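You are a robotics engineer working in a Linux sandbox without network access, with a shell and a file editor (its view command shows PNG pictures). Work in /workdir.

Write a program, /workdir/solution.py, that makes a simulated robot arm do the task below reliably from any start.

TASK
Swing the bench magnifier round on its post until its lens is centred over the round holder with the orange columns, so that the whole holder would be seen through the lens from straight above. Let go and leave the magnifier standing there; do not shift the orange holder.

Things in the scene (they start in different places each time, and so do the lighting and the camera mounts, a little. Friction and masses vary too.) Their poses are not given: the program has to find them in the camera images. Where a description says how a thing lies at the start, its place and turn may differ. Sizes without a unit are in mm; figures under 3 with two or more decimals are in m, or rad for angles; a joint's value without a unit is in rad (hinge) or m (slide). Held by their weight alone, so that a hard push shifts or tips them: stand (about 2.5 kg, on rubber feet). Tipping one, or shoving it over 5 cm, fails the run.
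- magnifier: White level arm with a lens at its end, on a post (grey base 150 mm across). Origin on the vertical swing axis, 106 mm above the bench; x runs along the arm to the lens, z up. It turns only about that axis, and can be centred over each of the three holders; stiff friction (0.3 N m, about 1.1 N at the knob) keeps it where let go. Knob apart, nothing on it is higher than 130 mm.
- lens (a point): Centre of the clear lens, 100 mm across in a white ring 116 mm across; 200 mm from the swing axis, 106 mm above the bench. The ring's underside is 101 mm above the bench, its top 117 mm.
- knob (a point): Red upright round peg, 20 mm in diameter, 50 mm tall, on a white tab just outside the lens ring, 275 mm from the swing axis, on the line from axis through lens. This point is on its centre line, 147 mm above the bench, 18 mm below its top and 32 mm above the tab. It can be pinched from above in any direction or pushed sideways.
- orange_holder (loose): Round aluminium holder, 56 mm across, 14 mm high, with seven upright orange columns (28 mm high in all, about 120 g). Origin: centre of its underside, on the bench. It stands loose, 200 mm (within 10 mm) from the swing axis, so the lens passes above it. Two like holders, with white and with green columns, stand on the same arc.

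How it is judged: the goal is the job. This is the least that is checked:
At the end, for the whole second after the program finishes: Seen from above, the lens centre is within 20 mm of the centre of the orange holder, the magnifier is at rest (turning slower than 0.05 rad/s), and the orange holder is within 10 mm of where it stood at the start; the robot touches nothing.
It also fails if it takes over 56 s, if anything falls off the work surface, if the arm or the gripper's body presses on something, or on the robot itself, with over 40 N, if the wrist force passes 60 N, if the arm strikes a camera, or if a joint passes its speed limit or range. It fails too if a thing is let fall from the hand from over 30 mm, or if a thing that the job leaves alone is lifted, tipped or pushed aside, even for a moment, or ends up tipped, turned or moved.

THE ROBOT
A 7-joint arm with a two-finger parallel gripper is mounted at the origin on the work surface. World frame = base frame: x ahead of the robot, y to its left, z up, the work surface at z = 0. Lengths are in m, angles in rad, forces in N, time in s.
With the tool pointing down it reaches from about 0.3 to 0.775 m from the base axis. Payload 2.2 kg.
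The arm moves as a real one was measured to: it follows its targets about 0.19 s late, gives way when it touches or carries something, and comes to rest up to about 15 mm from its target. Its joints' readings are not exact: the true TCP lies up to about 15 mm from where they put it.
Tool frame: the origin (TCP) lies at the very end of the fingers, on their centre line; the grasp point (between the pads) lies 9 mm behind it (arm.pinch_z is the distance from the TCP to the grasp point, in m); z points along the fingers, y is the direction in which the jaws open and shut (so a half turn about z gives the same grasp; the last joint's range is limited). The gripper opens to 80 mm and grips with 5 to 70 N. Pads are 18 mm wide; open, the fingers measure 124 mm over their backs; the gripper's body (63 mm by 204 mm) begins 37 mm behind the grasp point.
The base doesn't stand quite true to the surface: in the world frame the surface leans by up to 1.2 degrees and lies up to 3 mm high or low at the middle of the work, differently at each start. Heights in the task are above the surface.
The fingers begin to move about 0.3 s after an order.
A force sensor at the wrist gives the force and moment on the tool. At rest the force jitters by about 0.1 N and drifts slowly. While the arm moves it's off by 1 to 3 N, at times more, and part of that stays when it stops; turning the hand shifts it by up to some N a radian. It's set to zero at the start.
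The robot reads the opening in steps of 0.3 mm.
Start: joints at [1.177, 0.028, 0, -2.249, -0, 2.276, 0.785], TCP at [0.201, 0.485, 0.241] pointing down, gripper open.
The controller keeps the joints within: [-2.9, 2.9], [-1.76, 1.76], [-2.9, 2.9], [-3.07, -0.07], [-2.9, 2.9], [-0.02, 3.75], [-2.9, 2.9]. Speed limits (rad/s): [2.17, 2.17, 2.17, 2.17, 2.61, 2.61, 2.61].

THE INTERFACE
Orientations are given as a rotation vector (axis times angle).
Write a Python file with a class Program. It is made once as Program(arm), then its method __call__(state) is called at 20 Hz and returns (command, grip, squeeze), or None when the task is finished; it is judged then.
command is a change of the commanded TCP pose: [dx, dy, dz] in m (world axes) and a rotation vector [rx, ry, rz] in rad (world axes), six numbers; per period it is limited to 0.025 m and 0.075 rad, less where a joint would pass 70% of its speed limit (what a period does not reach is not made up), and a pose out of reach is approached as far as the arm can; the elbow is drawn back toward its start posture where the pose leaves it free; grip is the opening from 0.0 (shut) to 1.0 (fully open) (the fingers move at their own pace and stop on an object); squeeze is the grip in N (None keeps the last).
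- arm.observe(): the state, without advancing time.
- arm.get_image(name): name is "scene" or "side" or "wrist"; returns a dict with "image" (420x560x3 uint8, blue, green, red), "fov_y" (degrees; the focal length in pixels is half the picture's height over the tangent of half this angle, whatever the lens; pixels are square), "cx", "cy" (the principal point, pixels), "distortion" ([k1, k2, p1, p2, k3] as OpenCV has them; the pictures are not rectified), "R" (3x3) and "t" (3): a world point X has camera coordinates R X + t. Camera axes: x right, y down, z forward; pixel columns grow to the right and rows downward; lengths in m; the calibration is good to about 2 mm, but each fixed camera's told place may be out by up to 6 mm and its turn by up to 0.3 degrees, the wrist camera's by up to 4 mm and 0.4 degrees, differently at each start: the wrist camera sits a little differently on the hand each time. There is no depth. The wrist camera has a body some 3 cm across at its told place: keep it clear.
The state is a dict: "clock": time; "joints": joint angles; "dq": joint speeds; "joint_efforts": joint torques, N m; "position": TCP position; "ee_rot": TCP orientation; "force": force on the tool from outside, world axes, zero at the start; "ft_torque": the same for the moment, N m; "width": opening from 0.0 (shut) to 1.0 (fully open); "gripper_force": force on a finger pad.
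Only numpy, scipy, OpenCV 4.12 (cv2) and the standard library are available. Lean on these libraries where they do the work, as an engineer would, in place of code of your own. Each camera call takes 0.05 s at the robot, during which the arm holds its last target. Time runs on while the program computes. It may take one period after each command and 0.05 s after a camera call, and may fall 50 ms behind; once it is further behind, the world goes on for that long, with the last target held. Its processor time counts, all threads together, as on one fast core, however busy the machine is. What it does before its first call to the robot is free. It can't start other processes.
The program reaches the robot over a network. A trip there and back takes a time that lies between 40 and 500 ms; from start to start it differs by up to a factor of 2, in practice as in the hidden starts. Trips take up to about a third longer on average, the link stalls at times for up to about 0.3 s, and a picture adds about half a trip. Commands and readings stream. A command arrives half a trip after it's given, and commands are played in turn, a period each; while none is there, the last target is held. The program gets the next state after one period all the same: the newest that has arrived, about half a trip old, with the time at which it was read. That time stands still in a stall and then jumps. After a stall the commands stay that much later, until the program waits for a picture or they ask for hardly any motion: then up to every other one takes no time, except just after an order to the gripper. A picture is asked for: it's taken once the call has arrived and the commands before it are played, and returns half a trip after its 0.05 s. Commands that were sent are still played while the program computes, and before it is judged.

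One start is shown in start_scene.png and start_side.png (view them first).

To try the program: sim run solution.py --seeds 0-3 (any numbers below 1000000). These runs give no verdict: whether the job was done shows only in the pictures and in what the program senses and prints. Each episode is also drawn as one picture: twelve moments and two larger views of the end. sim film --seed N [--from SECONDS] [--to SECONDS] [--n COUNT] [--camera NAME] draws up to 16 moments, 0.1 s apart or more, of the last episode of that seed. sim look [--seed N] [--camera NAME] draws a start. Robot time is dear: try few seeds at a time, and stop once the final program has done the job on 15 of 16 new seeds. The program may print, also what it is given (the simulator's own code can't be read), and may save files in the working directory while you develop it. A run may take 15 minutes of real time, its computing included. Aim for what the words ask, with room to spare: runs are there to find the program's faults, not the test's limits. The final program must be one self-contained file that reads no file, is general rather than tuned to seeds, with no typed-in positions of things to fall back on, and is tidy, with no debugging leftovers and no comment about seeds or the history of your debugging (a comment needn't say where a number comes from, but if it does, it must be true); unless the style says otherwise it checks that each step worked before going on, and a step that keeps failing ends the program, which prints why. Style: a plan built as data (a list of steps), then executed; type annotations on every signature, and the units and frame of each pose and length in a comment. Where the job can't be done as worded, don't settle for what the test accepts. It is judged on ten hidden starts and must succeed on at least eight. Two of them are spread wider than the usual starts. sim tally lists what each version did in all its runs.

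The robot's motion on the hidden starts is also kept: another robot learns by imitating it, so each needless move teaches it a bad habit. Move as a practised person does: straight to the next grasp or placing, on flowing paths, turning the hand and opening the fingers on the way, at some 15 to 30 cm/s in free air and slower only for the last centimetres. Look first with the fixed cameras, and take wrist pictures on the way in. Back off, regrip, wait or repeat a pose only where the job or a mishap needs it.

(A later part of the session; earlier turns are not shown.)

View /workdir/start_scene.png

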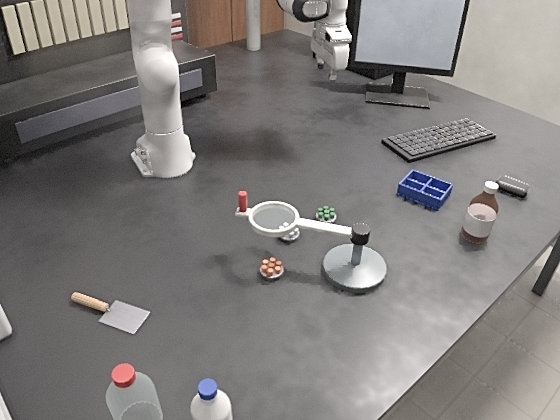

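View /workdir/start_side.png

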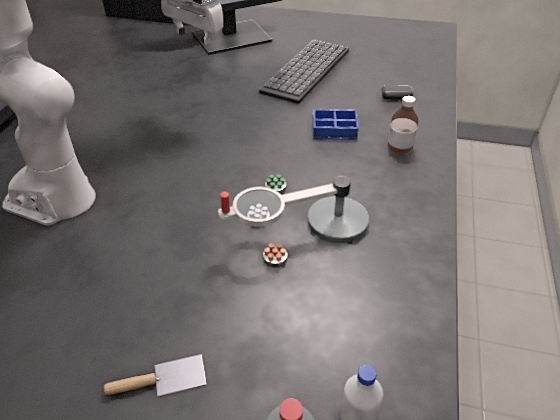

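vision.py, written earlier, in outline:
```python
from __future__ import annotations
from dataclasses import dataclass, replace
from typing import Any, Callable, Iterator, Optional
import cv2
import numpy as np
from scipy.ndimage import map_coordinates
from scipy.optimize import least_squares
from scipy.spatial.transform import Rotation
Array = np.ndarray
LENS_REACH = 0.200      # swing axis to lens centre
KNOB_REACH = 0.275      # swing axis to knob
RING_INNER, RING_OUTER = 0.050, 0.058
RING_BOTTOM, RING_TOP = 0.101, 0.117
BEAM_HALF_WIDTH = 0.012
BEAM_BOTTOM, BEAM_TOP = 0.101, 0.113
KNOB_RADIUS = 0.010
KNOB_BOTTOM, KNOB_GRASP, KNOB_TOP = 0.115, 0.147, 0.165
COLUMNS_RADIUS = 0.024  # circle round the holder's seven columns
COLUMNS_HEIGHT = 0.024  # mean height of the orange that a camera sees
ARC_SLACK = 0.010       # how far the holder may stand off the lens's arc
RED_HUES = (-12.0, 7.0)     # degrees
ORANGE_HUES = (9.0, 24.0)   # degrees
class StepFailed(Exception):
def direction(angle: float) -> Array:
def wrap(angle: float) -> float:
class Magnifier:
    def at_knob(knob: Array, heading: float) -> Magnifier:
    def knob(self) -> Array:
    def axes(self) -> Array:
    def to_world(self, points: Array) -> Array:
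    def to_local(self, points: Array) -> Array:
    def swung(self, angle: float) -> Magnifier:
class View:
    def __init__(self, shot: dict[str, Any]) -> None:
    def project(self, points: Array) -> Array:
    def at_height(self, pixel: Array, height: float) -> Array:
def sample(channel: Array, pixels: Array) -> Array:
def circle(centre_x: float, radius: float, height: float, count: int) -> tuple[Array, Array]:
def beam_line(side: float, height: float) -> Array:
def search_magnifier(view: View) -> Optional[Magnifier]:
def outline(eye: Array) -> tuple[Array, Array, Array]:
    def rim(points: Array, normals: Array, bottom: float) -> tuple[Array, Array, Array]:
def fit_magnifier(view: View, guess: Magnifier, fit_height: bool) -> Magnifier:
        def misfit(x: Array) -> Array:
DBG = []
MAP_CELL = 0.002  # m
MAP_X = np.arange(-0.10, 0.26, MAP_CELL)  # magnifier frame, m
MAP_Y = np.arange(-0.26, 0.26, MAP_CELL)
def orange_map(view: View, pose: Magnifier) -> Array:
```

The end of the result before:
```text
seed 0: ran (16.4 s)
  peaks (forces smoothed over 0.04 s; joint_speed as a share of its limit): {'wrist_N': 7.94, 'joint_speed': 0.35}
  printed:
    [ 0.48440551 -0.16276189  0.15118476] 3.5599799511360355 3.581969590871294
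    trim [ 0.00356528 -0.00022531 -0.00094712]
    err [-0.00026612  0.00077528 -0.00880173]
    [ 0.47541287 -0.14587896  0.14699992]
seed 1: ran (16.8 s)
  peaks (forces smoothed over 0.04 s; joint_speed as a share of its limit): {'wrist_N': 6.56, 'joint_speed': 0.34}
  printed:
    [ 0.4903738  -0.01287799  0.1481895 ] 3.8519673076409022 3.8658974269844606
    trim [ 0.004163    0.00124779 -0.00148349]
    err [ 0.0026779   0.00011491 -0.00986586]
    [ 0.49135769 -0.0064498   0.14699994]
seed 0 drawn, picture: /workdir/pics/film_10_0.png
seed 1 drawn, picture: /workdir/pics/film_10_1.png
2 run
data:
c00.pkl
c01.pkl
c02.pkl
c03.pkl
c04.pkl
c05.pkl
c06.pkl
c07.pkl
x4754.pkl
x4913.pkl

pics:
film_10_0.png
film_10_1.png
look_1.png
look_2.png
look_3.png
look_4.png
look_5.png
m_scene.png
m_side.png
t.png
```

```bash
cd /workdir; cat > v2.py <<'E'
import pickle,cv2,numpy as np,glob
from scipy.spatial.transform import Rotation as Ro
np.set_printoptions(precision=1,suppress=True,linewidth=200)
T=[]
for f in sorted(glob.glob('data/x*.pkl')):
  log,sh=pickle.load(open(f,'rb'))
  T+=[s[2]['image'] for s in sh if s[1]=='wrist']+[sh[-1][2]['image']]
  for i,(tag,st,p,y,g) in enumerate(log):
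    R=Ro.from_rotvec(st['ee_rot']).as_matrix();Z=Ro.from_rotvec([0,0,y]).as_matrix()
    if i%3==0:print(i,tag,'%.2f'%st['clock'],p*1e3,(p-st['position'])@Z*1e3,'yawerr %.3f'%(y-np.arctan2(R[1,0],R[0,0])),'tilt',R[:2,2]*57,'F',st['force']@Z,'w %.1f %.1f'%(st['width']*80,st['gripper_force']))
cv2.imwrite('pics/t.png',np.vstack([np.hstack(T[i:i+4]) for i in range(0,16,4)]))
E
python3 v2.py
```

View /workdir/pics/t.png

View /workdir/pics/film_10_0.png

```text
0 reach 0.00 [202.5 484.3 242. ] [-0.5 -0.5 -0. ] yawerr -0.001 tilt [0.  0.1] F [0. 0. 0.] w 80.0 0.0
3 reach 0.53 [206.3 475.4 241.6] [-7.1 -7.5 -0.4] yawerr -0.011 tilt [0.  0.1] F [-0.1 -0.  -0.1] w 80.0 0.0
6 reach 0.68 [214.4 456.8 240.9] [-20.5 -22.2  -1.1] yawerr -0.032 tilt [0.  0.1] F [-0.   0.5  0.2] w 80.0 0.0
9 reach 0.81 [226.  429.9 239.8] [-37.8 -41.1  -1.1] yawerr -0.055 tilt [-0. -0.] F [0.2 0.9 0.2] w 78.4 0.0
12 reach 0.97 [240.8 395.8 238.5] [-51.5 -57.7   1. ] yawerr -0.070 tilt [-0.3 -0.6] F [-0.2  0.6 -0.6] w 64.4 0.0
15 reach 1.12 [258.1 355.8 236.9] [-60.4 -73.1   1.3] yawerr -0.083 tilt [-0.6 -1.1] F [ 0.7  0.9 -0.1] w 56.3 0.0
18 reach 1.27 [277.5 311.1 235.1] [-65.7 -87.2   0.5] yawerr -0.096 tilt [-0.9 -1.2] F [0.1 0.7 0.1] w 56.1 0.0
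21 reach 1.43 [298.4 262.9 233.2] [-66.7 -97.9  -0.3] yawerr -0.106 tilt [-1.1 -1.3] F [ 0.3  0.1 -1.1] w 56.1 0.0
24 reach 1.57 [320.2 212.4 231.2] [ -64.  -106.1   -1. ] yawerr -0.114 tilt [-1.2 -1.3] F [ 0.3  0.6 -0.1] w 56.1 0.0
27 reach 1.73 [342.5 160.9 229.1] [ -58.1 -111.9   -1.6] yawerr -0.118 tilt [-1.3 -1.3] F [ 1.1  0.2 -0.5] w 56.1 0.0
30 reach 1.88 [364.8 109.6 227.1] [ -48.9 -112.2   -2.3] yawerr -0.116 tilt [-1.3 -1.1] F [ 0.5 -0.7 -0.4] w 56.1 0.0
33 reach 2.02 [386.3  59.8 225.1] [ -40.6 -115.9   -3.2] yawerr -0.118 tilt [-1.3 -0.8] F [ 0.9 -0.5 -0.5] w 56.1 0.0
36 reach 2.17 [406.8  12.6 223.3] [ -30.7 -114.    -4.1] yawerr -0.114 tilt [-1.2 -0.4] F [-0.1 -0.1  0.3] w 56.1 0.0
39 reach 2.33 [425.5 -30.7 221.6] [ -19.1 -110.9   -4.5] yawerr -0.107 tilt [-0.8  0.3] F [ 0.7 -0.2  0.1] w 56.1 0.0
42 reach 2.48 [442.1 -68.9 220. ] [  -8.3 -104.9   -6.4] yawerr -0.097 tilt [-0.3  0.9] F [-0.1 -0.2 -0.3] w 56.1 0.0
45 reach 2.62 [ 455.9 -100.7  218.8] [ -0.6 -92.6  -8.3] yawerr -0.088 tilt [0.2 0.6] F [ 0.2 -1.3 -0. ] w 56.1 0.0
48 reach 2.77 [ 466.4 -125.   217.8] [  4.1 -76.8  -8.8] yawerr -0.073 tilt [0.3 0.4] F [ 0.9 -0.9 -1. ] w 56.1 0.0
51 reach 2.91 [ 473.1 -140.5  217.2] [  6.  -61.6  -8.3] yawerr -0.057 tilt [0.3 0.2] F [ 0.5 -1.7 -0.1] w 56.1 0.0
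54 reach 3.08 [ 475.4 -145.9  217. ] [  6.3 -35.1  -6.5] yawerr -0.030 tilt [0.2 0. ] F [ 0.9 -0.7  0.3] w 56.1 0.0
57 hover 3.42 [ 475.4 -145.9  217. ] [ 5.3 -1.6 -1.5] yawerr 0.002 tilt [-0.2 -0.6] F [ 0.2 -1.1 -0.1] w 56.1 0.0
60 hover 3.58 [ 475.4 -145.9  217. ] [ 3.8 -1.3 -0.5] yawerr 0.002 tilt [-0.3 -0.6] F [ 0.3 -0.6 -0.2] w 56.1 0.0
63 hover 3.73 [ 475.4 -145.9  217. ] [ 2.9 -2.2 -0.5] yawerr 0.000 tilt [-0.3 -0.6] F [ 0.5 -0.5 -0.3] w 56.1 0.0
66 hover 3.88 [ 475.4 -145.9  217. ] [ 3.  -2.  -0.6] yawerr 0.001 tilt [-0.3 -0.7] F [ 0.3 -0.7 -0.1] w 56.1 0.0
69 hover 4.03 [ 475.4 -145.9  217. ] [ 3.2 -1.8 -0.7] yawerr 0.001 tilt [-0.3 -0.7] F [ 0.3 -0.5 -0.1] w 56.1 0.0
72 hover 4.15 [ 475.4 -145.9  217. ] [ 3.2 -1.7 -0.8] yawerr 0.002 tilt [-0.3 -0.7] F [ 0.2 -0.2 -0. ] w 56.1 0.0
75 down 4.33 [ 475.5 -146.   216.5] [ 3.2 -1.9 -1.5] yawerr 0.002 tilt [-0.2 -0.7] F [ 0.3 -0.5 -0.3] w 56.1 0.0
78 down 4.67 [ 476.7 -147.7  209.1] [ 3.7 -3.7 -9. ] yawerr 0.000 tilt [-0.2 -0.7] F [ 0.2 -0.8 -0.4] w 56.1 0.0
81 down 4.80 [ 479.  -150.7  195.7] [  4.5  -7.4 -22.2] yawerr -0.003 tilt [-0.3 -0.7] F [ 0.5 -0.5 -0.1] w 56.1 0.0
84 down 4.97 [ 481.7 -154.4  179.1] [  5.6 -11.3 -34.9] yawerr -0.006 tilt [-0.4 -0.5] F [ 0.5 -0.5  0.6] w 56.1 0.0
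87 down 5.11 [ 484.4 -158.2  162.6] [  5.9 -12.8 -42.3] yawerr -0.008 tilt [-0.3 -0.5] F [-0.2 -0.5  0.2] w 56.1 0.0
90 down 5.26 [ 486.7 -161.2  149.1] [  6.  -12.5 -40.6] yawerr -0.008 tilt [-0.2 -0.5] F [ 0.5 -1.2  0.4] w 56.1 0.0
93 down 5.42 [ 487.9 -162.9  141.8] [  6.3 -10.5 -29.1] yawerr -0.005 tilt [-0.3 -0.5] F [ 0.4 -0.4 -0.8] w 56.1 0.0
96 hold 5.57 [ 488.  -163.   141.2] [  6.2  -7.2 -14. ] yawerr -0.001 tilt [-0.5 -0.5] F [ 0.  -1.  -0.1] w 56.1 0.0
99 hold 5.71 [ 488.  -163.   141.2] [ 5.7 -4.5 -4.3] yawerr 0.001 tilt [-0.7 -0.6] F [ 0.6 -1.4 -0.3] w 56.1 0.0
102 hold 5.84 [ 488.  -163.   141.2] [ 4.9 -3.1 -0.9] yawerr 0.002 tilt [-0.9 -0.6] F [ 0.8 -0.9 -0.4] w 56.1 0.0
105 hold 6.03 [ 488.  -163.   141.2] [ 3.7 -2.5 -1.2] yawerr 0.002 tilt [-0.7 -0.5] F [ 0.7 -0.6  0.1] w 56.1 0.0
108 hold 6.17 [ 488.  -163.   141.2] [ 3.2 -2.4 -1.3] yawerr 0.002 tilt [-0.7 -0.4] F [ 0.6 -0.6 -0.1] w 56.1 0.0
111 close 6.32 [ 488.  -163.   141.2] [ 3.1 -2.5 -1.1] yawerr 0.002 tilt [-0.6 -0.3] F [ 0.6 -0.7 -0.2] w 56.1 0.0
114 close 6.67 [ 488.  -163.   141.2] [ 2.9 -2.6 -0.9] yawerr 0.003 tilt [-0.6 -0.1] F [ 0.5 -0.7 -0.1] w 56.1 0.0
117 close 6.83 [ 488.  -163.   141.2] [ 2.8 -2.7 -0.9] yawerr 0.003 tilt [-0.6 -0. ] F [ 0.7 -0.6 -0.1] w 56.1 0.0
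120 close 6.96 [ 488.  -163.   141.2] [ 2.6 -2.9 -0.8] yawerr 0.003 tilt [-0.6  0. ] F [ 0.5 -0.5 -0.1] w 54.8 0.0
123 close 7.11 [ 488.  -163.   141.2] [ 2.4 -3.  -0.7] yawerr 0.003 tilt [-0.5  0.1] F [ 0.4 -0.3 -0.1] w 42.0 0.0
126 close 7.27 [ 488.  -163.   141.2] [ 2.3 -3.  -0.7] yawerr 0.004 tilt [-0.5  0.2] F [ 0.3 -0.4 -0.1] w 26.4 0.0
129 close 7.42 [ 488.  -163.   141.2] [ 2.3 -3.2 -0.5] yawerr 0.004 tilt [-0.5  0.3] F [-0.9  0.2  1.4] w 19.9 5.0
132 close 7.55 [ 488.  -163.   141.2] [ 2.3 -3.2 -0.5] yawerr 0.004 tilt [-0.5  0.4] F [-1.   0.5  2.4] w 19.9 5.0
135 swing 7.91 [ 487.6 -162.1  141.2] [ 2.3 -2.  -0.4] yawerr 0.002 tilt [-0.4  0.5] F [-1.2  0.5  2.6] w 19.9 5.0
138 swing 8.05 [ 485.6 -157.5  141.2] [ 2.3  3.1 -0.4] yawerr -0.016 tilt [-0.4  0.5] F [-1.1  0.6  2.5] w 19.9 5.0
141 swing 8.22 [ 482.4 -149.5  141.2] [ 2.  11.8 -0.4] yawerr -0.047 tilt [-0.4  0.6] F [-2.1 -0.   3.4] w 19.9 5.0
144 swing 8.37 [ 478.3 -138.1  141.2] [ 1.1 23.8 -0.5] yawerr -0.084 tilt [-0.4  0.6] F [-3.3 -2.1  3.1] w 19.9 5.0
147 swing 8.49 [ 474.  -123.8  141.2] [-0.6 37.2 -0.4] yawerr -0.118 tilt [-0.5  0.5] F [-3.2 -2.8  4. ] w 19.9 5.0
150 swing 8.66 [ 469.9 -106.8  141.2] [-1.9 45.6 -0.4] yawerr -0.138 tilt [-0.7  0.5] F [-3.8 -3.7  3.6] w 19.9 5.1
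153 swing 8.81 [466.7 -87.6 141.2] [-3.3 52.9 -0.5] yawerr -0.165 tilt [-0.9  0.6] F [-3.4 -2.9  3.9] w 19.9 5.1
156 swing 8.96 [464.7 -66.6 141.2] [-4.6 59.  -0.6] yawerr -0.187 tilt [-1.   0.6] F [-4.3 -4.1  4.8] w 19.9 5.1
159 swing 9.11 [464.3 -44.4 141.2] [-5.4 62.1 -0.8] yawerr -0.203 tilt [-1.2  0.7] F [-4.9 -3.7  4.9] w 19.9 5.0
162 swing 9.26 [465.9 -21.4 141.2] [-5.6 63.2 -0.9] yawerr -0.214 tilt [-1.3  0.7] F [-4.2 -3.6  5.3] w 19.9 5.0
165 swing 9.41 [469.4   1.6 141.2] [-5.6 63.1 -1.1] yawerr -0.221 tilt [-1.4  0.7] F [-4.3 -3.6  5.8] w 19.9 5.0
168 swing 9.55 [474.8  24.  141.2] [-5.6 63.6 -1.3] yawerr -0.228 tilt [-1.4  0.6] F [-3.1 -3.2  4.2] w 19.6 5.0
171 swing 9.71 [481.8  45.4 141.2] [-4.8 60.8 -1.8] yawerr -0.222 tilt [-1.2  0.6] F [ 1.  -2.2 -0.4] w 19.6 5.0
174 swing 9.85 [490.2  65.3 141.2] [-4.6 60.7 -2. ] yawerr -0.220 tilt [-0.5  0.5] F [ 3.9 -1.4 -1.2] w 19.6 5.0
177 swing 10.02 [499.3  83.1 141.2] [-3.6 57.  -2.3] yawerr -0.202 tilt [-0.2  0.5] F [ 2.1 -1.3 -1.7] w 19.6 5.0
180 swing 10.16 [508.7  98.7 141.2] [-3.  54.9 -2.5] yawerr -0.193 tilt [0.1 0.5] F [ 1.5 -1.3 -0.9] w 19.6 5.0
183 swing 10.31 [517.7 111.7 141.2] [-1.9 50.  -2.8] yawerr -0.175 tilt [0.5 0.6] F [ 1.6 -2.5  0.5] w 19.6 5.0
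186 swing 10.47 [525.7 122.  141.2] [-0.5 43.1 -3. ] yawerr -0.149 tilt [0.8 0.7] F [ 1.5 -1.2  0.7] w 19.6 5.0
189 swing 10.62 [532.1 129.6 141.2] [ 0.7 36.3 -3.3] yawerr -0.124 tilt [0.8 0.7] F [ 1.7 -2.1  1. ] w 19.6 5.0
192 swing 10.75 [536.3 134.3 141.2] [ 1.7 29.4 -3.4] yawerr -0.100 tilt [0.8 0.8] F [ 1.2 -2.5  1.6] w 19.6 5.0
195 swing 10.92 [537.7 135.9 141.2] [ 2.8 18.  -3.6] yawerr -0.061 tilt [0.7 0.9] F [ 1.5 -1.8  1.4] w 19.6 5.0
198 hold 11.28 [537.7 135.9 141.2] [ 3.5  3.5 -3.7] yawerr -0.012 tilt [0.6 0.9] F [ 0.  -2.4  2.4] w 19.6 5.0
201 hold 11.44 [537.7 135.9 141.2] [ 3.5  3.1 -3.7] yawerr -0.010 tilt [0.6 0.9] F [-0.3 -2.4  2.4] w 19.6 5.0
204 hold 11.59 [537.7 135.9 141.2] [ 3.5  3.1 -3.7] yawerr -0.009 tilt [0.6 0.9] F [-0.4 -2.3  2.7] w 19.6 5.0
207 hold 11.73 [537.7 135.9 141.2] [ 3.5  3.1 -3.7] yawerr -0.010 tilt [0.6 0.9] F [-0.3 -2.2  2.6] w 19.6 5.0
210 hold 11.89 [537.7 135.9 141.2] [ 3.5  3.1 -3.7] yawerr -0.010 tilt [0.6 0.8] F [-0.  -2.3  2.5] w 19.6 5.0
213 hold 12.03 [537.7 135.9 141.2] [ 3.5  3.1 -3.7] yawerr -0.010 tilt [0.6 0.8] F [-0.4 -2.5  2.6] w 19.6 5.0
216 open 12.19 [537.7 135.9 141.2] [ 3.5  3.1 -3.7] yawerr -0.010 tilt [0.6 0.8] F [-0.4 -2.4  2.7] w 19.6 5.0
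219 open 12.53 [537.7 135.9 141.2] [ 3.5  3.1 -3.7] yawerr -0.010 tilt [0.6 0.8] F [-0.6 -2.3  2.9] w 19.6 5.0
222 open 12.68 [537.7 135.9 141.2] [ 3.5  3.1 -3.7] yawerr -0.010 tilt [0.6 0.8] F [-0.5 -2.3  2.7] w 19.6 5.0
225 open 12.84 [537.7 135.9 141.2] [ 3.   3.2 -3.4] yawerr -0.010 tilt [0.6 0.7] F [ 1.7 -0.9  0.2] w 23.6 0.0
228 open 12.98 [537.7 135.9 141.2] [ 1.4  3.5 -1.8] yawerr -0.007 tilt [0.5 0.7] F [ 2.1 -1.1  0.1] w 37.0 0.0
231 open 13.13 [537.7 135.9 141.2] [ 0.6  3.4 -0.6] yawerr -0.006 tilt [0.5 0.6] F [ 1.9 -0.9  0.2] w 51.8 0.0
234 up 13.28 [537.7 135.9 148.6] [0.6 3.1 6.9] yawerr -0.006 tilt [0.5 0.6] F [ 2. -1. -0.] w 55.8 0.0
237 up 13.43 [537.7 135.9 166.6] [ 0.6  2.9 24.7] yawerr -0.007 tilt [0.5 0.6] F [ 1.6 -1.1  0.1] w 56.1 0.0
240 up 13.58 [537.7 135.9 188.7] [-0.3  1.4 45. ] yawerr -0.007 tilt [0.6 0.6] F [ 1.8 -1.  -0.5] w 56.1 0.0
243 up 13.72 [537.7 135.9 208.7] [-1.7 -0.8 56.9] yawerr -0.007 tilt [0.4 0.6] F [ 1.5 -1.1 -1. ] w 56.1 0.0
246 up 13.88 [537.7 135.9 220.3] [-3.2 -2.7 49.1] yawerr -0.007 tilt [0.3 0.5] F [ 1.4 -0.8 -0.5] w 56.1 0.0
249 up 14.02 [537.7 135.9 221.2] [-3.8 -3.4 27.6] yawerr -0.008 tilt [0.4 0.4] F [ 1.7 -1.   0.5] w 56.1 0.0
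252 up 14.18 [537.7 135.9 221.2] [-3.5 -2.9  7.7] yawerr -0.008 tilt [0.7 0.5] F [ 1.8 -0.8  1.1] w 56.1 0.0
255 up 14.33 [537.7 135.9 221.2] [-3.2 -2.4  2. ] yawerr -0.008 tilt [0.8 0.5] F [ 1.8 -0.9  0.4] w 56.1 0.0
0 reach 0.00 [202.5 484.4 241.9] [-0.3 -0.4 -0. ] yawerr -0.000 tilt [0.  0.1] F [0. 0. 0.] w 80.0 0.0
3 reach 0.53 [206.6 477.5 241.6] [-5.1 -6.9 -0.4] yawerr -0.007 tilt [0.  0.1] F [ 0.1  0.2 -0.1] w 80.0 0.0
6 reach 0.70 [215.1 463.  240.9] [-14.8 -20.4  -1.1] yawerr -0.020 tilt [0.  0.1] F [ 0.2  0.2 -0.1] w 80.0 0.0
9 reach 0.82 [227.4 442.1 239.8] [-28.3 -38.7  -2.1] yawerr -0.035 tilt [0.  0.1] F [ 0.2  0.6 -0. ] w 80.0 0.0
12 reach 0.99 [243.  415.5 238.4] [-41.2 -55.8  -0.9] yawerr -0.044 tilt [-0.1 -0.3] F [ 0.5  0.6 -0.1] w 66.9 0.0
15 reach 1.15 [261.4 384.3 236.9] [-49.4 -68.8   0.4] yawerr -0.052 tilt [-0.4 -0.8] F [ 0.   0.9 -0.9] w 56.6 0.0
18 reach 1.29 [281.9 349.5 235.1] [-55.3 -81.5  -0.2] yawerr -0.061 tilt [-0.7 -1.1] F [0.4 0.5 0.8] w 56.1 0.0
21 reach 1.45 [304.  311.9 233.2] [-56.9 -89.3  -1.1] yawerr -0.066 tilt [-0.9 -1.1] F [ 1.3 -0.1 -0.4] w 56.1 0.0
24 reach 1.60 [327.1 272.6 231.2] [-56.6 -96.4  -1.7] yawerr -0.071 tilt [-1. -1.] F [ 0.8  1.3 -0.9] w 56.1 0.0
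27 reach 1.74 [350.7 232.5 229.1] [ -55.2 -103.5   -2.3] yawerr -0.076 tilt [-1.1 -1. ] F [-0.3  0.6 -0.5] w 56.1 0.0
30 reach 1.90 [374.2 192.6 227.1] [ -50.5 -105.6   -2.8] yawerr -0.076 tilt [-1.1 -0.9] F [0.6 0.1 0.7] w 56.1 0.0
33 reach 2.04 [397.1 153.7 225.1] [ -46.2 -109.    -3.3] yawerr -0.078 tilt [-1.1 -0.8] F [-0.   0.8  0.2] w 56.1 0.0
36 reach 2.20 [418.7 117.  223.3] [ -39.  -104.    -3.7] yawerr -0.073 tilt [-1.1 -0.5] F [ 0.8 -0.1 -0.9] w 56.1 0.0
39 reach 2.35 [438.6  83.3 221.6] [-32.  -99.3  -4.4] yawerr -0.068 tilt [-1.  -0.2] F [ 0.5 -0.   0.2] w 56.1 0.0
42 reach 2.50 [456.1  53.5 220. ] [-22.7 -93.8  -5.4] yawerr -0.061 tilt [-0.8  0.3] F [ 0.3 -0.   0. ] w 56.1 0.0
45 reach 2.65 [470.7  28.7 218.8] [-14.2 -86.1  -6.3] yawerr -0.054 tilt [-0.5  0.6] F [-0.1  0.1  0.6] w 56.1 0.0
48 reach 2.79 [481.8   9.8 217.8] [ -8.5 -75.1  -7.1] yawerr -0.049 tilt [-0.2  0.3] F [-0.3  0.2  0.7] w 56.1 0.0
51 reach 2.95 [488.9  -2.2 217.2] [ -3.  -55.7  -6.8] yawerr -0.037 tilt [-0.  -0.1] F [-1.1  0.2  0.2] w 56.1 0.0
54 reach 3.09 [491.4  -6.4 217. ] [  0.8 -36.4  -5.8] yawerr -0.022 tilt [-0.  -0.3] F [-0.4  0.1 -0.8] w 56.1 0.0
57 hover 3.52 [491.4  -6.4 217. ] [ 5.8 -1.1 -1.5] yawerr 0.004 tilt [-0.2 -0.7] F [-0.3  0.1 -0.2] w 56.1 0.0
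60 hover 3.67 [491.4  -6.4 217. ] [ 4.6 -1.3 -1. ] yawerr 0.003 tilt [-0.2 -0.7] F [-0.   0.4 -0.3] w 56.1 0.0
63 hover 3.81 [491.4  -6.4 217. ] [ 3.9 -2.1 -1. ] yawerr 0.001 tilt [-0.2 -0.7] F [-0.1  0.5 -0.4] w 56.1 0.0
66 hover 3.97 [491.4  -6.4 217. ] [ 3.8 -2.1 -1.2] yawerr 0.002 tilt [-0.2 -0.7] F [ 0.1  0.2 -0.3] w 56.1 0.0
69 hover 4.12 [491.4  -6.4 217. ] [ 3.9 -1.9 -1.3] yawerr 0.002 tilt [-0.2 -0.7] F [-0.   0.4 -0.2] w 56.1 0.0
72 hover 4.28 [491.4  -6.4 217. ] [ 4.  -1.8 -1.4] yawerr 0.003 tilt [-0.2 -0.7] F [-0.1  0.4 -0.5] w 56.1 0.0
75 down 4.42 [491.4  -6.5 216.4] [ 3.9 -1.9 -2.1] yawerr 0.003 tilt [-0.2 -0.7] F [-0.1  0.3 -0.1] w 56.1 0.0
78 down 4.83 [491.7  -7.  208.8] [ 4.  -2.3 -9.7] yawerr 0.002 tilt [-0.2 -0.8] F [-0.1  0.5 -0.2] w 56.1 0.0
81 down 4.98 [492.3  -7.9 194.7] [  3.9  -3.3 -23.7] yawerr -0.000 tilt [-0.2 -0.8] F [-0.6  0.3 -0.1] w 56.1 0.0
84 down 5.14 [492.9  -9.  177.4] [  3.5  -4.6 -39.2] yawerr -0.003 tilt [-0.3 -0.7] F [-0.2  0.2  0.7] w 56.1 0.0
87 down 5.28 [493.6 -10.2 160. ] [  2.1  -4.2 -50. ] yawerr -0.004 tilt [-0.2 -0.7] F [-0.4  0.3  0.2] w 56.1 0.0
90 down 5.44 [494.2 -11.1 146. ] [  1.   -3.1 -48.9] yawerr -0.004 tilt [-0.1 -0.7] F [-0.1 -0.1  0.3] w 56.1 0.0
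93 down 5.59 [494.5 -11.6 138.3] [  1.   -2.3 -38. ] yawerr -0.003 tilt [-0.2 -0.7] F [ 0.1  0.4 -0.2] w 56.1 0.0
96 hold 5.73 [494.5 -11.6 137.7] [  1.3  -1.2 -21.8] yawerr -0.001 tilt [-0.3 -0.8] F [-0.1  0.7 -0.1] w 56.1 0.0
99 hold 5.89 [494.5 -11.6 137.7] [ 1.6 -0.2 -7.8] yawerr 0.001 tilt [-0.5 -0.8] F [-0.3  0.4 -0.8] w 56.1 0.0
102 hold 6.04 [494.5 -11.6 137.7] [ 2.1  0.1 -1.5] yawerr 0.002 tilt [-0.7 -0.9] F [-0.4  0.  -0.2] w 56.1 0.0
105 hold 6.19 [494.5 -11.6 137.7] [ 2.1  0.  -0.8] yawerr 0.002 tilt [-0.7 -0.8] F [-0.2  0.2 -0.1] w 56.1 0.0
108 hold 6.34 [494.5 -11.6 137.7] [ 2.  -0.  -0.7] yawerr 0.003 tilt [-0.7 -0.7] F [-0.3  0.6  0. ] w 56.1 0.0
111 close 6.48 [494.5 -11.6 137.7] [ 1.9 -0.1 -0.6] yawerr 0.003 tilt [-0.7 -0.7] F [-0.2  0.3 -0. ] w 56.1 0.0
114 close 6.87 [494.5 -11.6 137.7] [ 1.7 -0.3 -0.4] yawerr 0.003 tilt [-0.7 -0.5] F [-0.2  0.3 -0. ] w 56.1 0.0
117 close 7.03 [494.5 -11.6 137.7] [ 1.7 -0.3 -0.4] yawerr 0.003 tilt [-0.7 -0.5] F [-0.3  0.4  0.2] w 56.1 0.0
120 close 7.20 [494.5 -11.6 137.7] [ 1.6 -0.4 -0.3] yawerr 0.003 tilt [-0.7 -0.4] F [-0.4  0.2  0.1] w 54.8 0.0
123 close 7.34 [494.5 -11.6 137.7] [ 1.5 -0.5 -0.3] yawerr 0.003 tilt [-0.7 -0.4] F [-0.2  0.4  0.1] w 42.7 0.0
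126 close 7.50 [494.5 -11.6 137.7] [ 1.4 -0.6 -0.2] yawerr 0.004 tilt [-0.7 -0.3] F [-0.3  0.4  0.3] w 27.2 0.0
129 close 7.66 [494.5 -11.6 137.7] [ 1.4 -0.7 -0.1] yawerr 0.004 tilt [-0.7 -0.3] F [-1.9  1.2  1.5] w 19.6 5.0
132 close 7.78 [494.5 -11.6 137.7] [ 1.4 -0.6 -0.1] yawerr 0.004 tilt [-0.7 -0.2] F [-1.5  0.9  1.8] w 19.6 5.0
135 swing 8.22 [493.9 -10.8 137.7] [1.5 0.4 0. ] yawerr 0.001 tilt [-0.7 -0.1] F [-1.4  1.   2.8] w 19.6 5.0
138 swing 8.32 [490.5  -6.9 137.7] [1.4 5.6 0. ] yawerr -0.017 tilt [-0.7 -0.1] F [-1.4  1.   3.1] w 19.6 5.0
141 swing 8.47 [484.9   0.2 137.7] [ 1.1 14.7  0. ] yawerr -0.050 tilt [-0.7 -0.1] F [-1.8  0.5  2.9] w 19.6 5.0
144 swing 8.67 [477.5  10.3 137.7] [ 0.  27.1 -0. ] yawerr -0.093 tilt [-0.7 -0. ] F [-3.2 -0.8  3. ] w 19.6 5.0
147 swing 8.82 [469.   23.2 137.7] [-1.7 39.4 -0. ] yawerr -0.124 tilt [-0.8  0. ] F [-3.7 -2.2  3.5] w 19.9 5.0
150 swing 8.94 [460.2  38.7 137.7] [-3.7 50.5 -0. ] yawerr -0.158 tilt [-0.9  0.1] F [-4.2 -1.8  3.4] w 19.9 5.1
153 swing 9.09 [451.5  56.4 137.7] [-5.3 57.3 -0.1] yawerr -0.179 tilt [-0.9  0.3] F [-4.3 -2.3  3.8] w 19.9 5.1
156 swing 9.26 [443.7  76.1 137.7] [-6.  59.4 -0.2] yawerr -0.190 tilt [-1.1  0.3] F [-4.4 -2.   4.6] w 19.9 5.1
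159 swing 9.42 [437.2  97.2 137.7] [-6.4 60.3 -0.3] yawerr -0.202 tilt [-1.2  0.3] F [-4.6 -1.5  3.9] w 19.9 5.1
162 swing 9.57 [432.3 119.1 137.7] [-7.3 63.1 -0.3] yawerr -0.217 tilt [-1.3  0.3] F [-4.1 -2.2  4.7] w 19.9 5.1
165 swing 9.71 [429.3 141.3 137.7] [-7.9 65.1 -0.4] yawerr -0.228 tilt [-1.3  0.2] F [-4.  -2.1  4.6] w 19.9 5.0
168 swing 9.87 [428.1 163.1 137.7] [-7.3 62.2 -0.5] yawerr -0.223 tilt [-1.3  0.2] F [-3.3 -2.2  3.8] w 19.9 5.0
171 swing 9.97 [428.5 183.8 137.7] [-8.2 65.7 -0.8] yawerr -0.240 tilt [-1.2  0.2] F [-0.2 -1.  -1.5] w 19.9 5.0
174 swing 10.18 [430.3 202.9 137.7] [-6.  56.1 -0.8] yawerr -0.202 tilt [-0.4  0.3] F [ 3.3  0.  -2.9] w 19.9 5.0
177 swing 10.31 [433.  219.8 137.7] [-5.9 55.5 -0.9] yawerr -0.195 tilt [-0.2  0.4] F [ 2.9 -0.9 -2.5] w 19.9 5.0
180 swing 10.47 [436.1 233.9 137.7] [-4.6 49.5 -0.9] yawerr -0.172 tilt [0.  0.5] F [ 1.5 -0.8 -1.9] w 19.9 5.0
183 swing 10.62 [439.1 244.9 137.7] [-3.4 42.7 -0.9] yawerr -0.147 tilt [0.3 0.6] F [ 1.  -0.8 -1.6] w 19.9 5.0
186 swing 10.77 [441.4 252.4 137.7] [-2.1 34.3 -0.8] yawerr -0.116 tilt [0.6 0.8] F [-0.6 -0.9 -0.9] w 19.9 5.0
189 swing 10.88 [442.6 256.  137.7] [-1.4 28.1 -0.8] yawerr -0.094 tilt [0.7 0.8] F [-0.4 -1.  -0.4] w 19.9 5.1
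192 hold 11.32 [442.7 256.2 137.7] [ 0.2  4.7 -0.7] yawerr -0.014 tilt [0.5 0.9] F [-0.9 -0.9  0.6] w 19.9 5.1
195 hold 11.49 [442.7 256.2 137.7] [ 0.2  3.9 -0.7] yawerr -0.010 tilt [0.5 0.9] F [-1.1 -1.2  0.6] w 19.9 5.1
198 hold 11.62 [442.7 256.2 137.7] [ 0.2  3.9 -0.7] yawerr -0.010 tilt [0.5 0.9] F [-1.3 -1.1  0.6] w 19.9 5.1
201 hold 11.79 [442.7 256.2 137.7] [ 0.2  3.9 -0.7] yawerr -0.010 tilt [0.5 0.9] F [-1.3 -1.3  0.9] w 19.9 5.1
204 hold 11.93 [442.7 256.2 137.7] [ 0.2  3.9 -0.7] yawerr -0.010 tilt [0.5 0.9] F [-1.3 -1.3  1.1] w 19.9 5.1
207 hold 12.09 [442.7 256.2 137.7] [ 0.2  3.9 -0.7] yawerr -0.010 tilt [0.5 0.8] F [-1.3 -1.3  1.2] w 19.9 5.0
210 hold 12.23 [442.7 256.2 137.7] [ 0.2  3.9 -0.7] yawerr -0.010 tilt [0.5 0.8] F [-1.6 -1.4  1.3] w 19.9 5.0
213 open 12.64 [442.7 256.2 137.7] [ 0.2  3.9 -0.7] yawerr -0.011 tilt [0.5 0.7] F [-1.7 -1.5  1.4] w 19.9 5.0
216 open 12.81 [442.7 256.2 137.7] [ 0.2  3.9 -0.7] yawerr -0.011 tilt [0.5 0.7] F [-1.8 -1.2  1.6] w 19.9 5.0
219 open 12.93 [442.7 256.2 137.7] [ 0.2  3.9 -0.7] yawerr -0.011 tilt [0.5 0.7] F [-1.7 -1.5  1.6] w 19.9 5.0
222 open 13.10 [442.7 256.2 137.7] [ 0.1  3.6 -0.7] yawerr -0.011 tilt [0.6 0.7] F [-1.  -0.3  0.1] w 27.4 0.0
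225 open 13.25 [442.7 256.2 137.7] [-0.   3.2 -0.7] yawerr -0.012 tilt [0.6 0.7] F [-1.  -0.2  0.2] w 42.0 0.0
228 up 13.41 [442.7 256.2 141.1] [-0.1  3.2  2.9] yawerr -0.012 tilt [0.6 0.7] F [-1.1 -0.4  0.1] w 54.8 0.0
231 up 13.55 [442.7 256.2 156.3] [-0.2  3.2 18. ] yawerr -0.012 tilt [0.6 0.6] F [-1.  -0.2  0.1] w 55.8 0.0
234 up 13.71 [442.7 256.2 177.7] [-0.5  3.  39.2] yawerr -0.012 tilt [0.6 0.6] F [-1.2 -0.3 -0.1] w 56.1 0.0
237 up 13.86 [442.7 256.2 199.2] [-1.7  1.5 57.1] yawerr -0.012 tilt [0.4 0.5] F [-1.1  0.1 -1.3] w 56.1 0.0
240 up 14.00 [442.7 256.2 214.3] [-3.7 -0.3 59.8] yawerr -0.012 tilt [0.2 0.3] F [-0.9 -0.3 -0.7] w 56.1 0.0
243 up 14.16 [442.7 256.2 217.7] [-5.3 -1.6 39.9] yawerr -0.013 tilt [0.3 0.1] F [-0.9  0.5  0.7] w 56.1 0.0
246 up 14.28 [442.7 256.2 217.7] [-5.7 -1.8 22. ] yawerr -0.013 tilt [0.4 0.1] F [-1.3 -0.2  0.9] w 56.1 0.0
249 up 14.43 [442.7 256.2 217.7] [-5.3 -1.3  6.4] yawerr -0.013 tilt [0.7 0.2] F [-1.  -0.1  0.5] w 56.1 0.0
252 up 14.61 [442.7 256.2 217.7] [-4.9 -1.   2.2] yawerr -0.013 tilt [0.9 0.2] F [-1.3 -0.  -0.4] w 56.1 0.0
```

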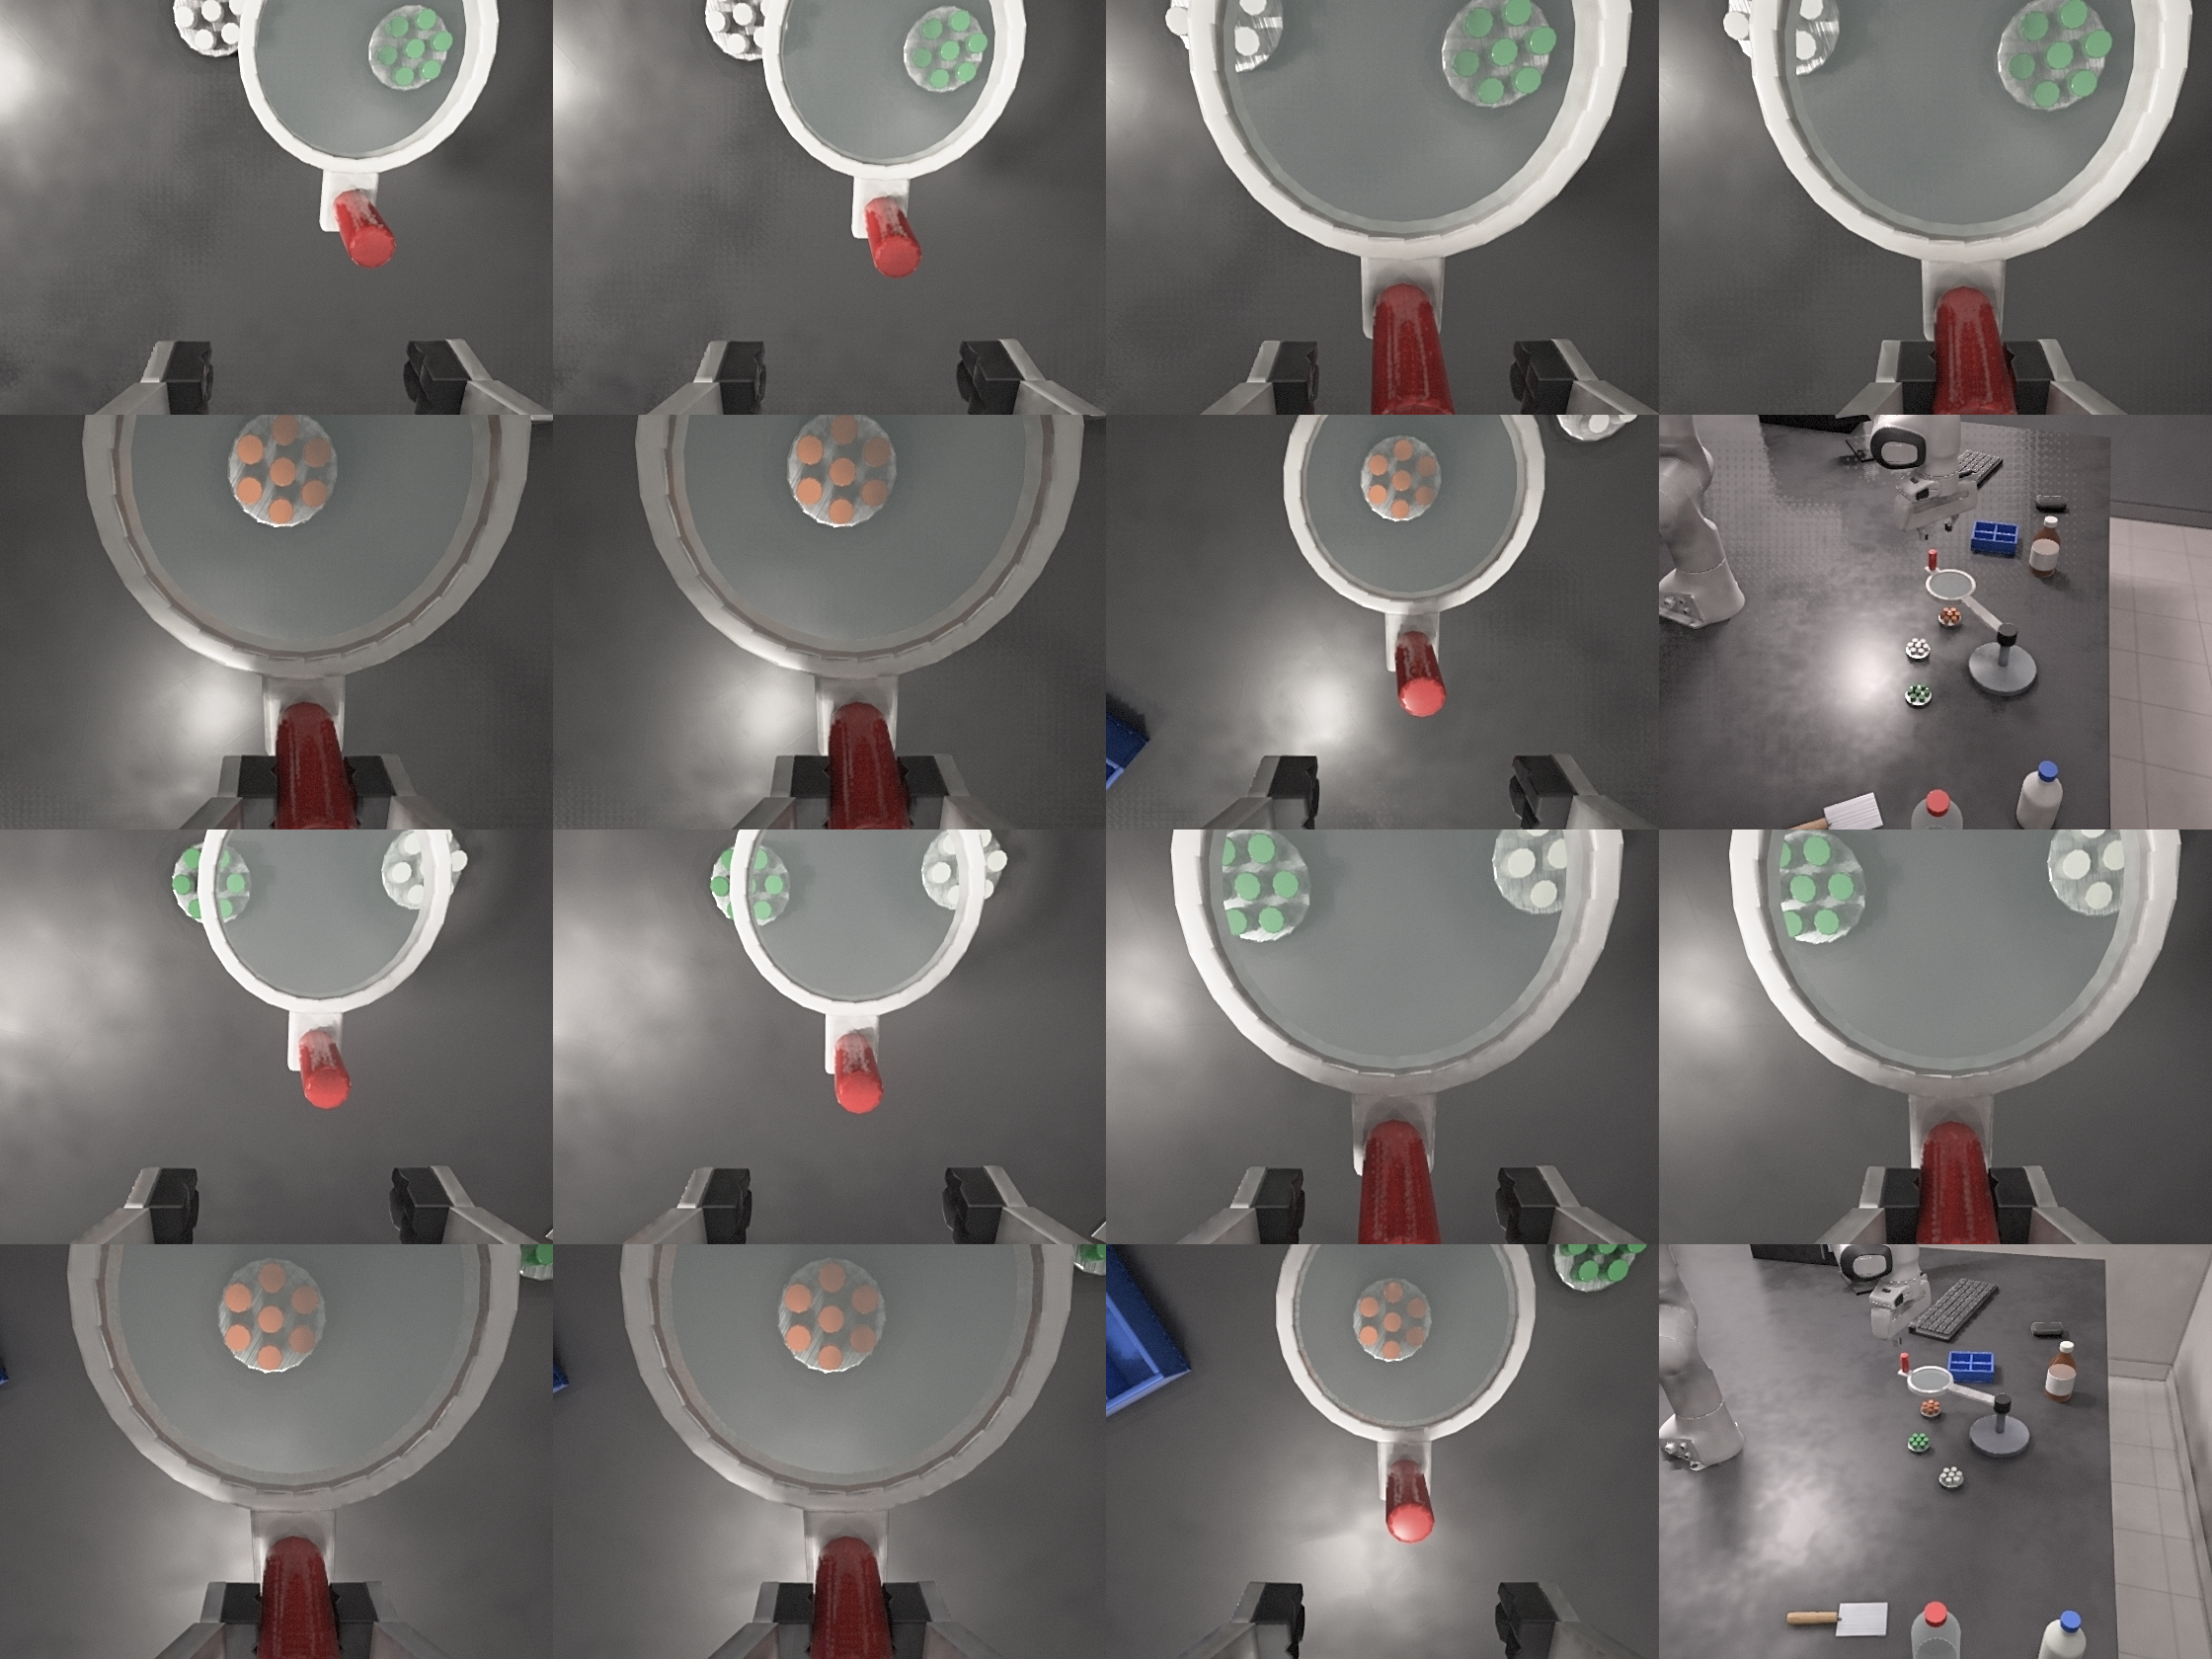

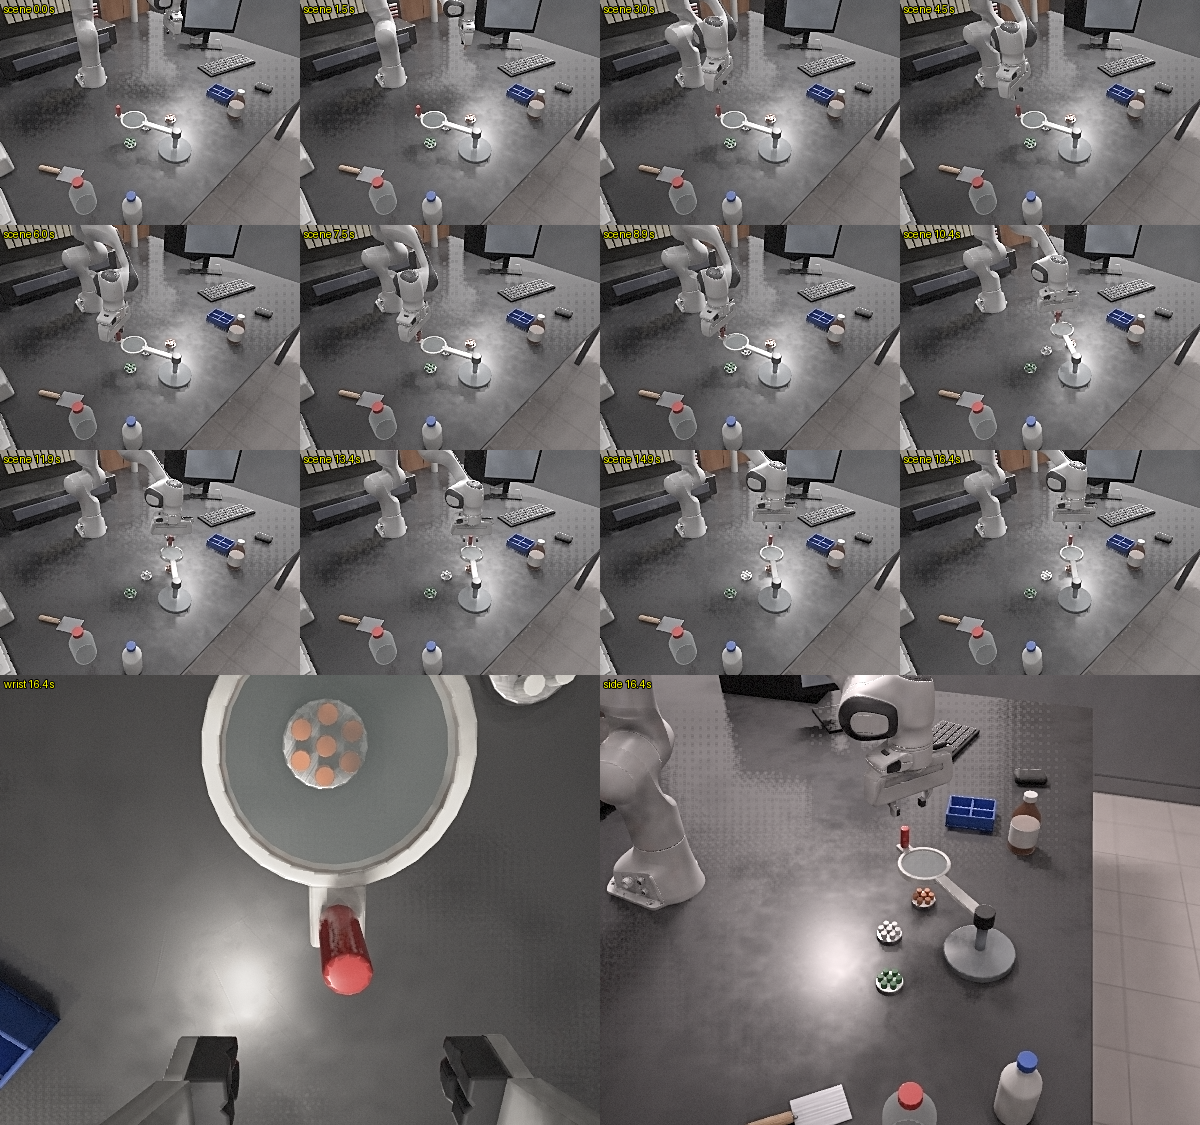

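```bash
cd /workdir; cat > t2.py <<'E'
import pickle,time,glob
from vision import *
import vision
np.set_printoptions(precision=4,suppress=True,linewidth=200)
# beam cross-section: whiteness profile across the beam on the plane z=.111
for f in sorted(glob.glob('data/c*.pkl')):
  d=pickle.load(open(f,'rb'))
  for n in('scene','side'):
    v=View(d[n]);m=fit_magnifier(v,search_magnifier(v),False)
    ys=np.arange(-.03,.03,.0005);p=np.array([np.mean(sample(v.whiteness,v.project(m.to_world(beam_line(y,.111))))) for y in ys]);g=np.gradient(p)
    print(n,'edges',ys[g.argmax()].round(4),ys[g.argmin()].round(4),'eye y',m.to_local(v.eye)[1].round(2))
for f in sorted(glob.glob('data/x*.pkl')):
  log,sh=pickle.load(open(f,'rb'))
  v=View(sh[0][2]);m0=fit_magnifier(v,search_magnifier(v),False)
  for tag,n,x,st in sh:
    if n!='wrist':continue
    v=View(x)
    R=Rotation.from_rotvec(st['ee_rot']).as_matrix();yaw=np.arctan2(R[1,0],R[0,0])
    if tag in('reach','hover','up'):
        _,lab,s,ce=cv2.connectedComponentsWithStats(v.red.astype(np.uint8));j=1+s[1:,4].argmax();k=v.at_height(ce[j],0.143)
    else:k=st['position'].copy()
    k[2]=.147
    m=fit_magnifier(v,fit_magnifier(v,Magnifier.at_knob(k,yaw+np.pi),True),True)
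    print(tag,k,m.knob,round(m.heading,3),m.foot,DBG[-1][3:],'hand',m.to_local(st['position']),'cam',(v.eye-st['position'])@R)
    h=cv2.cvtColor(x['image'].astype(np.float32),cv2.COLOR_BGR2HSV)[:120];s=(h[...,1]>.12)&(h[...,0]<60)&(h[...,0]>5)&(h[...,1]*h[...,2]>18)
    if s.sum()>500:print('    ',np.percentile(h[s],[5,25,50,75,95],axis=0).T.round(2).tolist())
E
python3 t2.py
```

```text
scene edges -0.012 0.014 eye y 0.52
side edges -0.013 0.0135 eye y 0.76
scene edges -0.0115 0.0145 eye y 0.86
side edges -0.012 0.0155 eye y 0.82
scene edges -0.01 0.016 eye y 0.66
side edges -0.0105 0.016 eye y 0.77
scene edges -0.0135 0.013 eye y 0.64
side edges -0.0105 0.015 eye y 0.84
scene edges -0.013 0.017 eye y 0.34
side edges -0.014 0.0205 eye y 0.73
scene edges -0.0085 0.0185 eye y 0.82
side edges -0.0095 0.0175 eye y 0.98
scene edges -0.0125 0.0155 eye y 0.69
side edges -0.0135 0.015 eye y 0.85
scene edges -0.014 0.0135 eye y 0.75
side edges -0.0125 0.0155 eye y 0.86
reach [ 0.4816 -0.167   0.147 ] [ 0.4844 -0.1629  0.1506] 3.559 [ 0.7359 -0.0516  0.0036] (np.int64(57), np.int64(67)) hand [ 0.2825 -0.0244  0.2162] cam [ 0.0779 -0.0173 -0.093 ]
hover [ 0.4808 -0.1666  0.147 ] [ 0.4844 -0.1628  0.1512] 3.56 [ 0.7357 -0.051   0.0042] (np.int64(56), np.int64(68)) hand [ 0.2795 -0.0207  0.2139] cam [ 0.0785 -0.0094 -0.0913]
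hold [ 0.4842 -0.1617  0.147 ] [ 0.4843 -0.1609  0.151 ] 3.562 [ 0.7354 -0.0487  0.004 ] (np.int64(44), np.int64(55)) hand [0.2754 0.0007 0.1382] cam [ 0.0785 -0.0094 -0.0914]
close [ 0.4847 -0.1612  0.147 ] [ 0.4855 -0.163   0.151 ] 3.575 [ 0.7351 -0.0476  0.004 ] (np.int64(42), np.int64(54)) hand [ 0.275  -0.002   0.1377] cam [ 0.0786 -0.0095 -0.0914]
swing [0.5318 0.1346 0.147 ] [0.5287 0.1305 0.1554] 2.465 [ 0.7431 -0.0417  0.0084] (np.int64(40), np.int64(54)) hand [ 0.2751 -0.0051  0.1366] cam [ 0.0785 -0.0072 -0.0914]
     [[18.95, 19.48, 20.0, 20.4, 22.11], [0.18, 0.26, 0.31, 0.4, 0.44], [118.0, 130.0, 157.0, 183.0, 206.0]]
hold [0.5331 0.136  0.147 ] [0.5319 0.1341 0.1555] 2.447 [ 0.7432 -0.0419  0.0085] (np.int64(41), np.int64(54)) hand [ 0.2753 -0.0022  0.1365] cam [ 0.0785 -0.0093 -0.0914]
     [[19.02, 19.5, 20.0, 20.57, 22.11], [0.18, 0.24, 0.29, 0.39, 0.44], [116.0, 126.0, 150.0, 177.0, 205.0]]
up [0.5263 0.1362 0.147 ] [0.5329 0.1322 0.1553] 2.436 [ 0.7423 -0.0461  0.0083] (np.int64(63), np.int64(73)) hand [ 0.2704 -0.008   0.2108] cam [ 0.0785 -0.0094 -0.0914]
     [[18.95, 19.5, 20.0, 20.62, 22.5], [0.16, 0.23, 0.3, 0.37, 0.43], [125.0, 141.0, 161.0, 185.0, 213.0]]
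reach [ 0.4891 -0.0157  0.147 ] [ 0.4908 -0.0127  0.1484] 3.854 [0.699  0.167  0.0014] (np.int64(57), np.int64(70)) hand [ 0.2766 -0.0077  0.2179] cam [ 0.0792 -0.0166 -0.0927]
hover [ 0.4884 -0.0156  0.147 ] [ 0.4904 -0.0129  0.1482] 3.852 [0.6989 0.1664 0.0012] (np.int64(61), np.int64(70)) hand [ 0.2741 -0.006   0.2173] cam [ 0.0785 -0.0094 -0.0914]
hold [ 0.4931 -0.0125  0.147 ] [ 0.49   -0.0102  0.1487] 3.854 [0.6981 0.1697 0.0017] (np.int64(43), np.int64(53)) hand [0.2743 0.0038 0.1364] cam [ 0.0785 -0.0094 -0.0914]
close [ 0.493  -0.0121  0.147 ] [ 0.4909 -0.011   0.1487] 3.862 [0.6976 0.1703 0.0017] (np.int64(41), np.int64(53)) hand [0.2741 0.0022 0.136 ] cam [ 0.0786 -0.0094 -0.0914]
swing [0.4408 0.2513 0.147 ] [0.4403 0.2498 0.1511] 2.87 [0.7053 0.1762 0.0041] (np.int64(41), np.int64(53)) hand [ 0.275  -0.0016  0.1343] cam [ 0.0784 -0.0066 -0.0915]
     [[16.36, 16.92, 17.31, 18.0, 20.75], [0.16, 0.23, 0.27, 0.37, 0.41], [129.0, 140.0, 159.0, 190.0, 211.0]]
hold [0.4412 0.2526 0.147 ] [0.4418 0.2545 0.1511] 2.853 [0.7054 0.1762 0.0041] (np.int64(40), np.int64(53)) hand [0.275  0.002  0.1343] cam [ 0.0785 -0.0093 -0.0914]
     [[16.36, 16.88, 17.37, 18.1, 20.0], [0.16, 0.23, 0.26, 0.35, 0.4], [128.0, 138.0, 151.0, 181.0, 209.0]]
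up [0.438  0.2533 0.147 ] [0.4436 0.2526 0.1508] 2.844 [0.7065 0.1719 0.0038] (np.int64(61), np.int64(72)) hand [ 0.2719 -0.0038  0.2117] cam [ 0.0785 -0.0094 -0.0914]
     [[16.36, 17.01, 17.59, 18.46, 21.0], [0.15, 0.21, 0.26, 0.34, 0.39], [130.0, 144.0, 157.0, 184.0, 215.0]]
```

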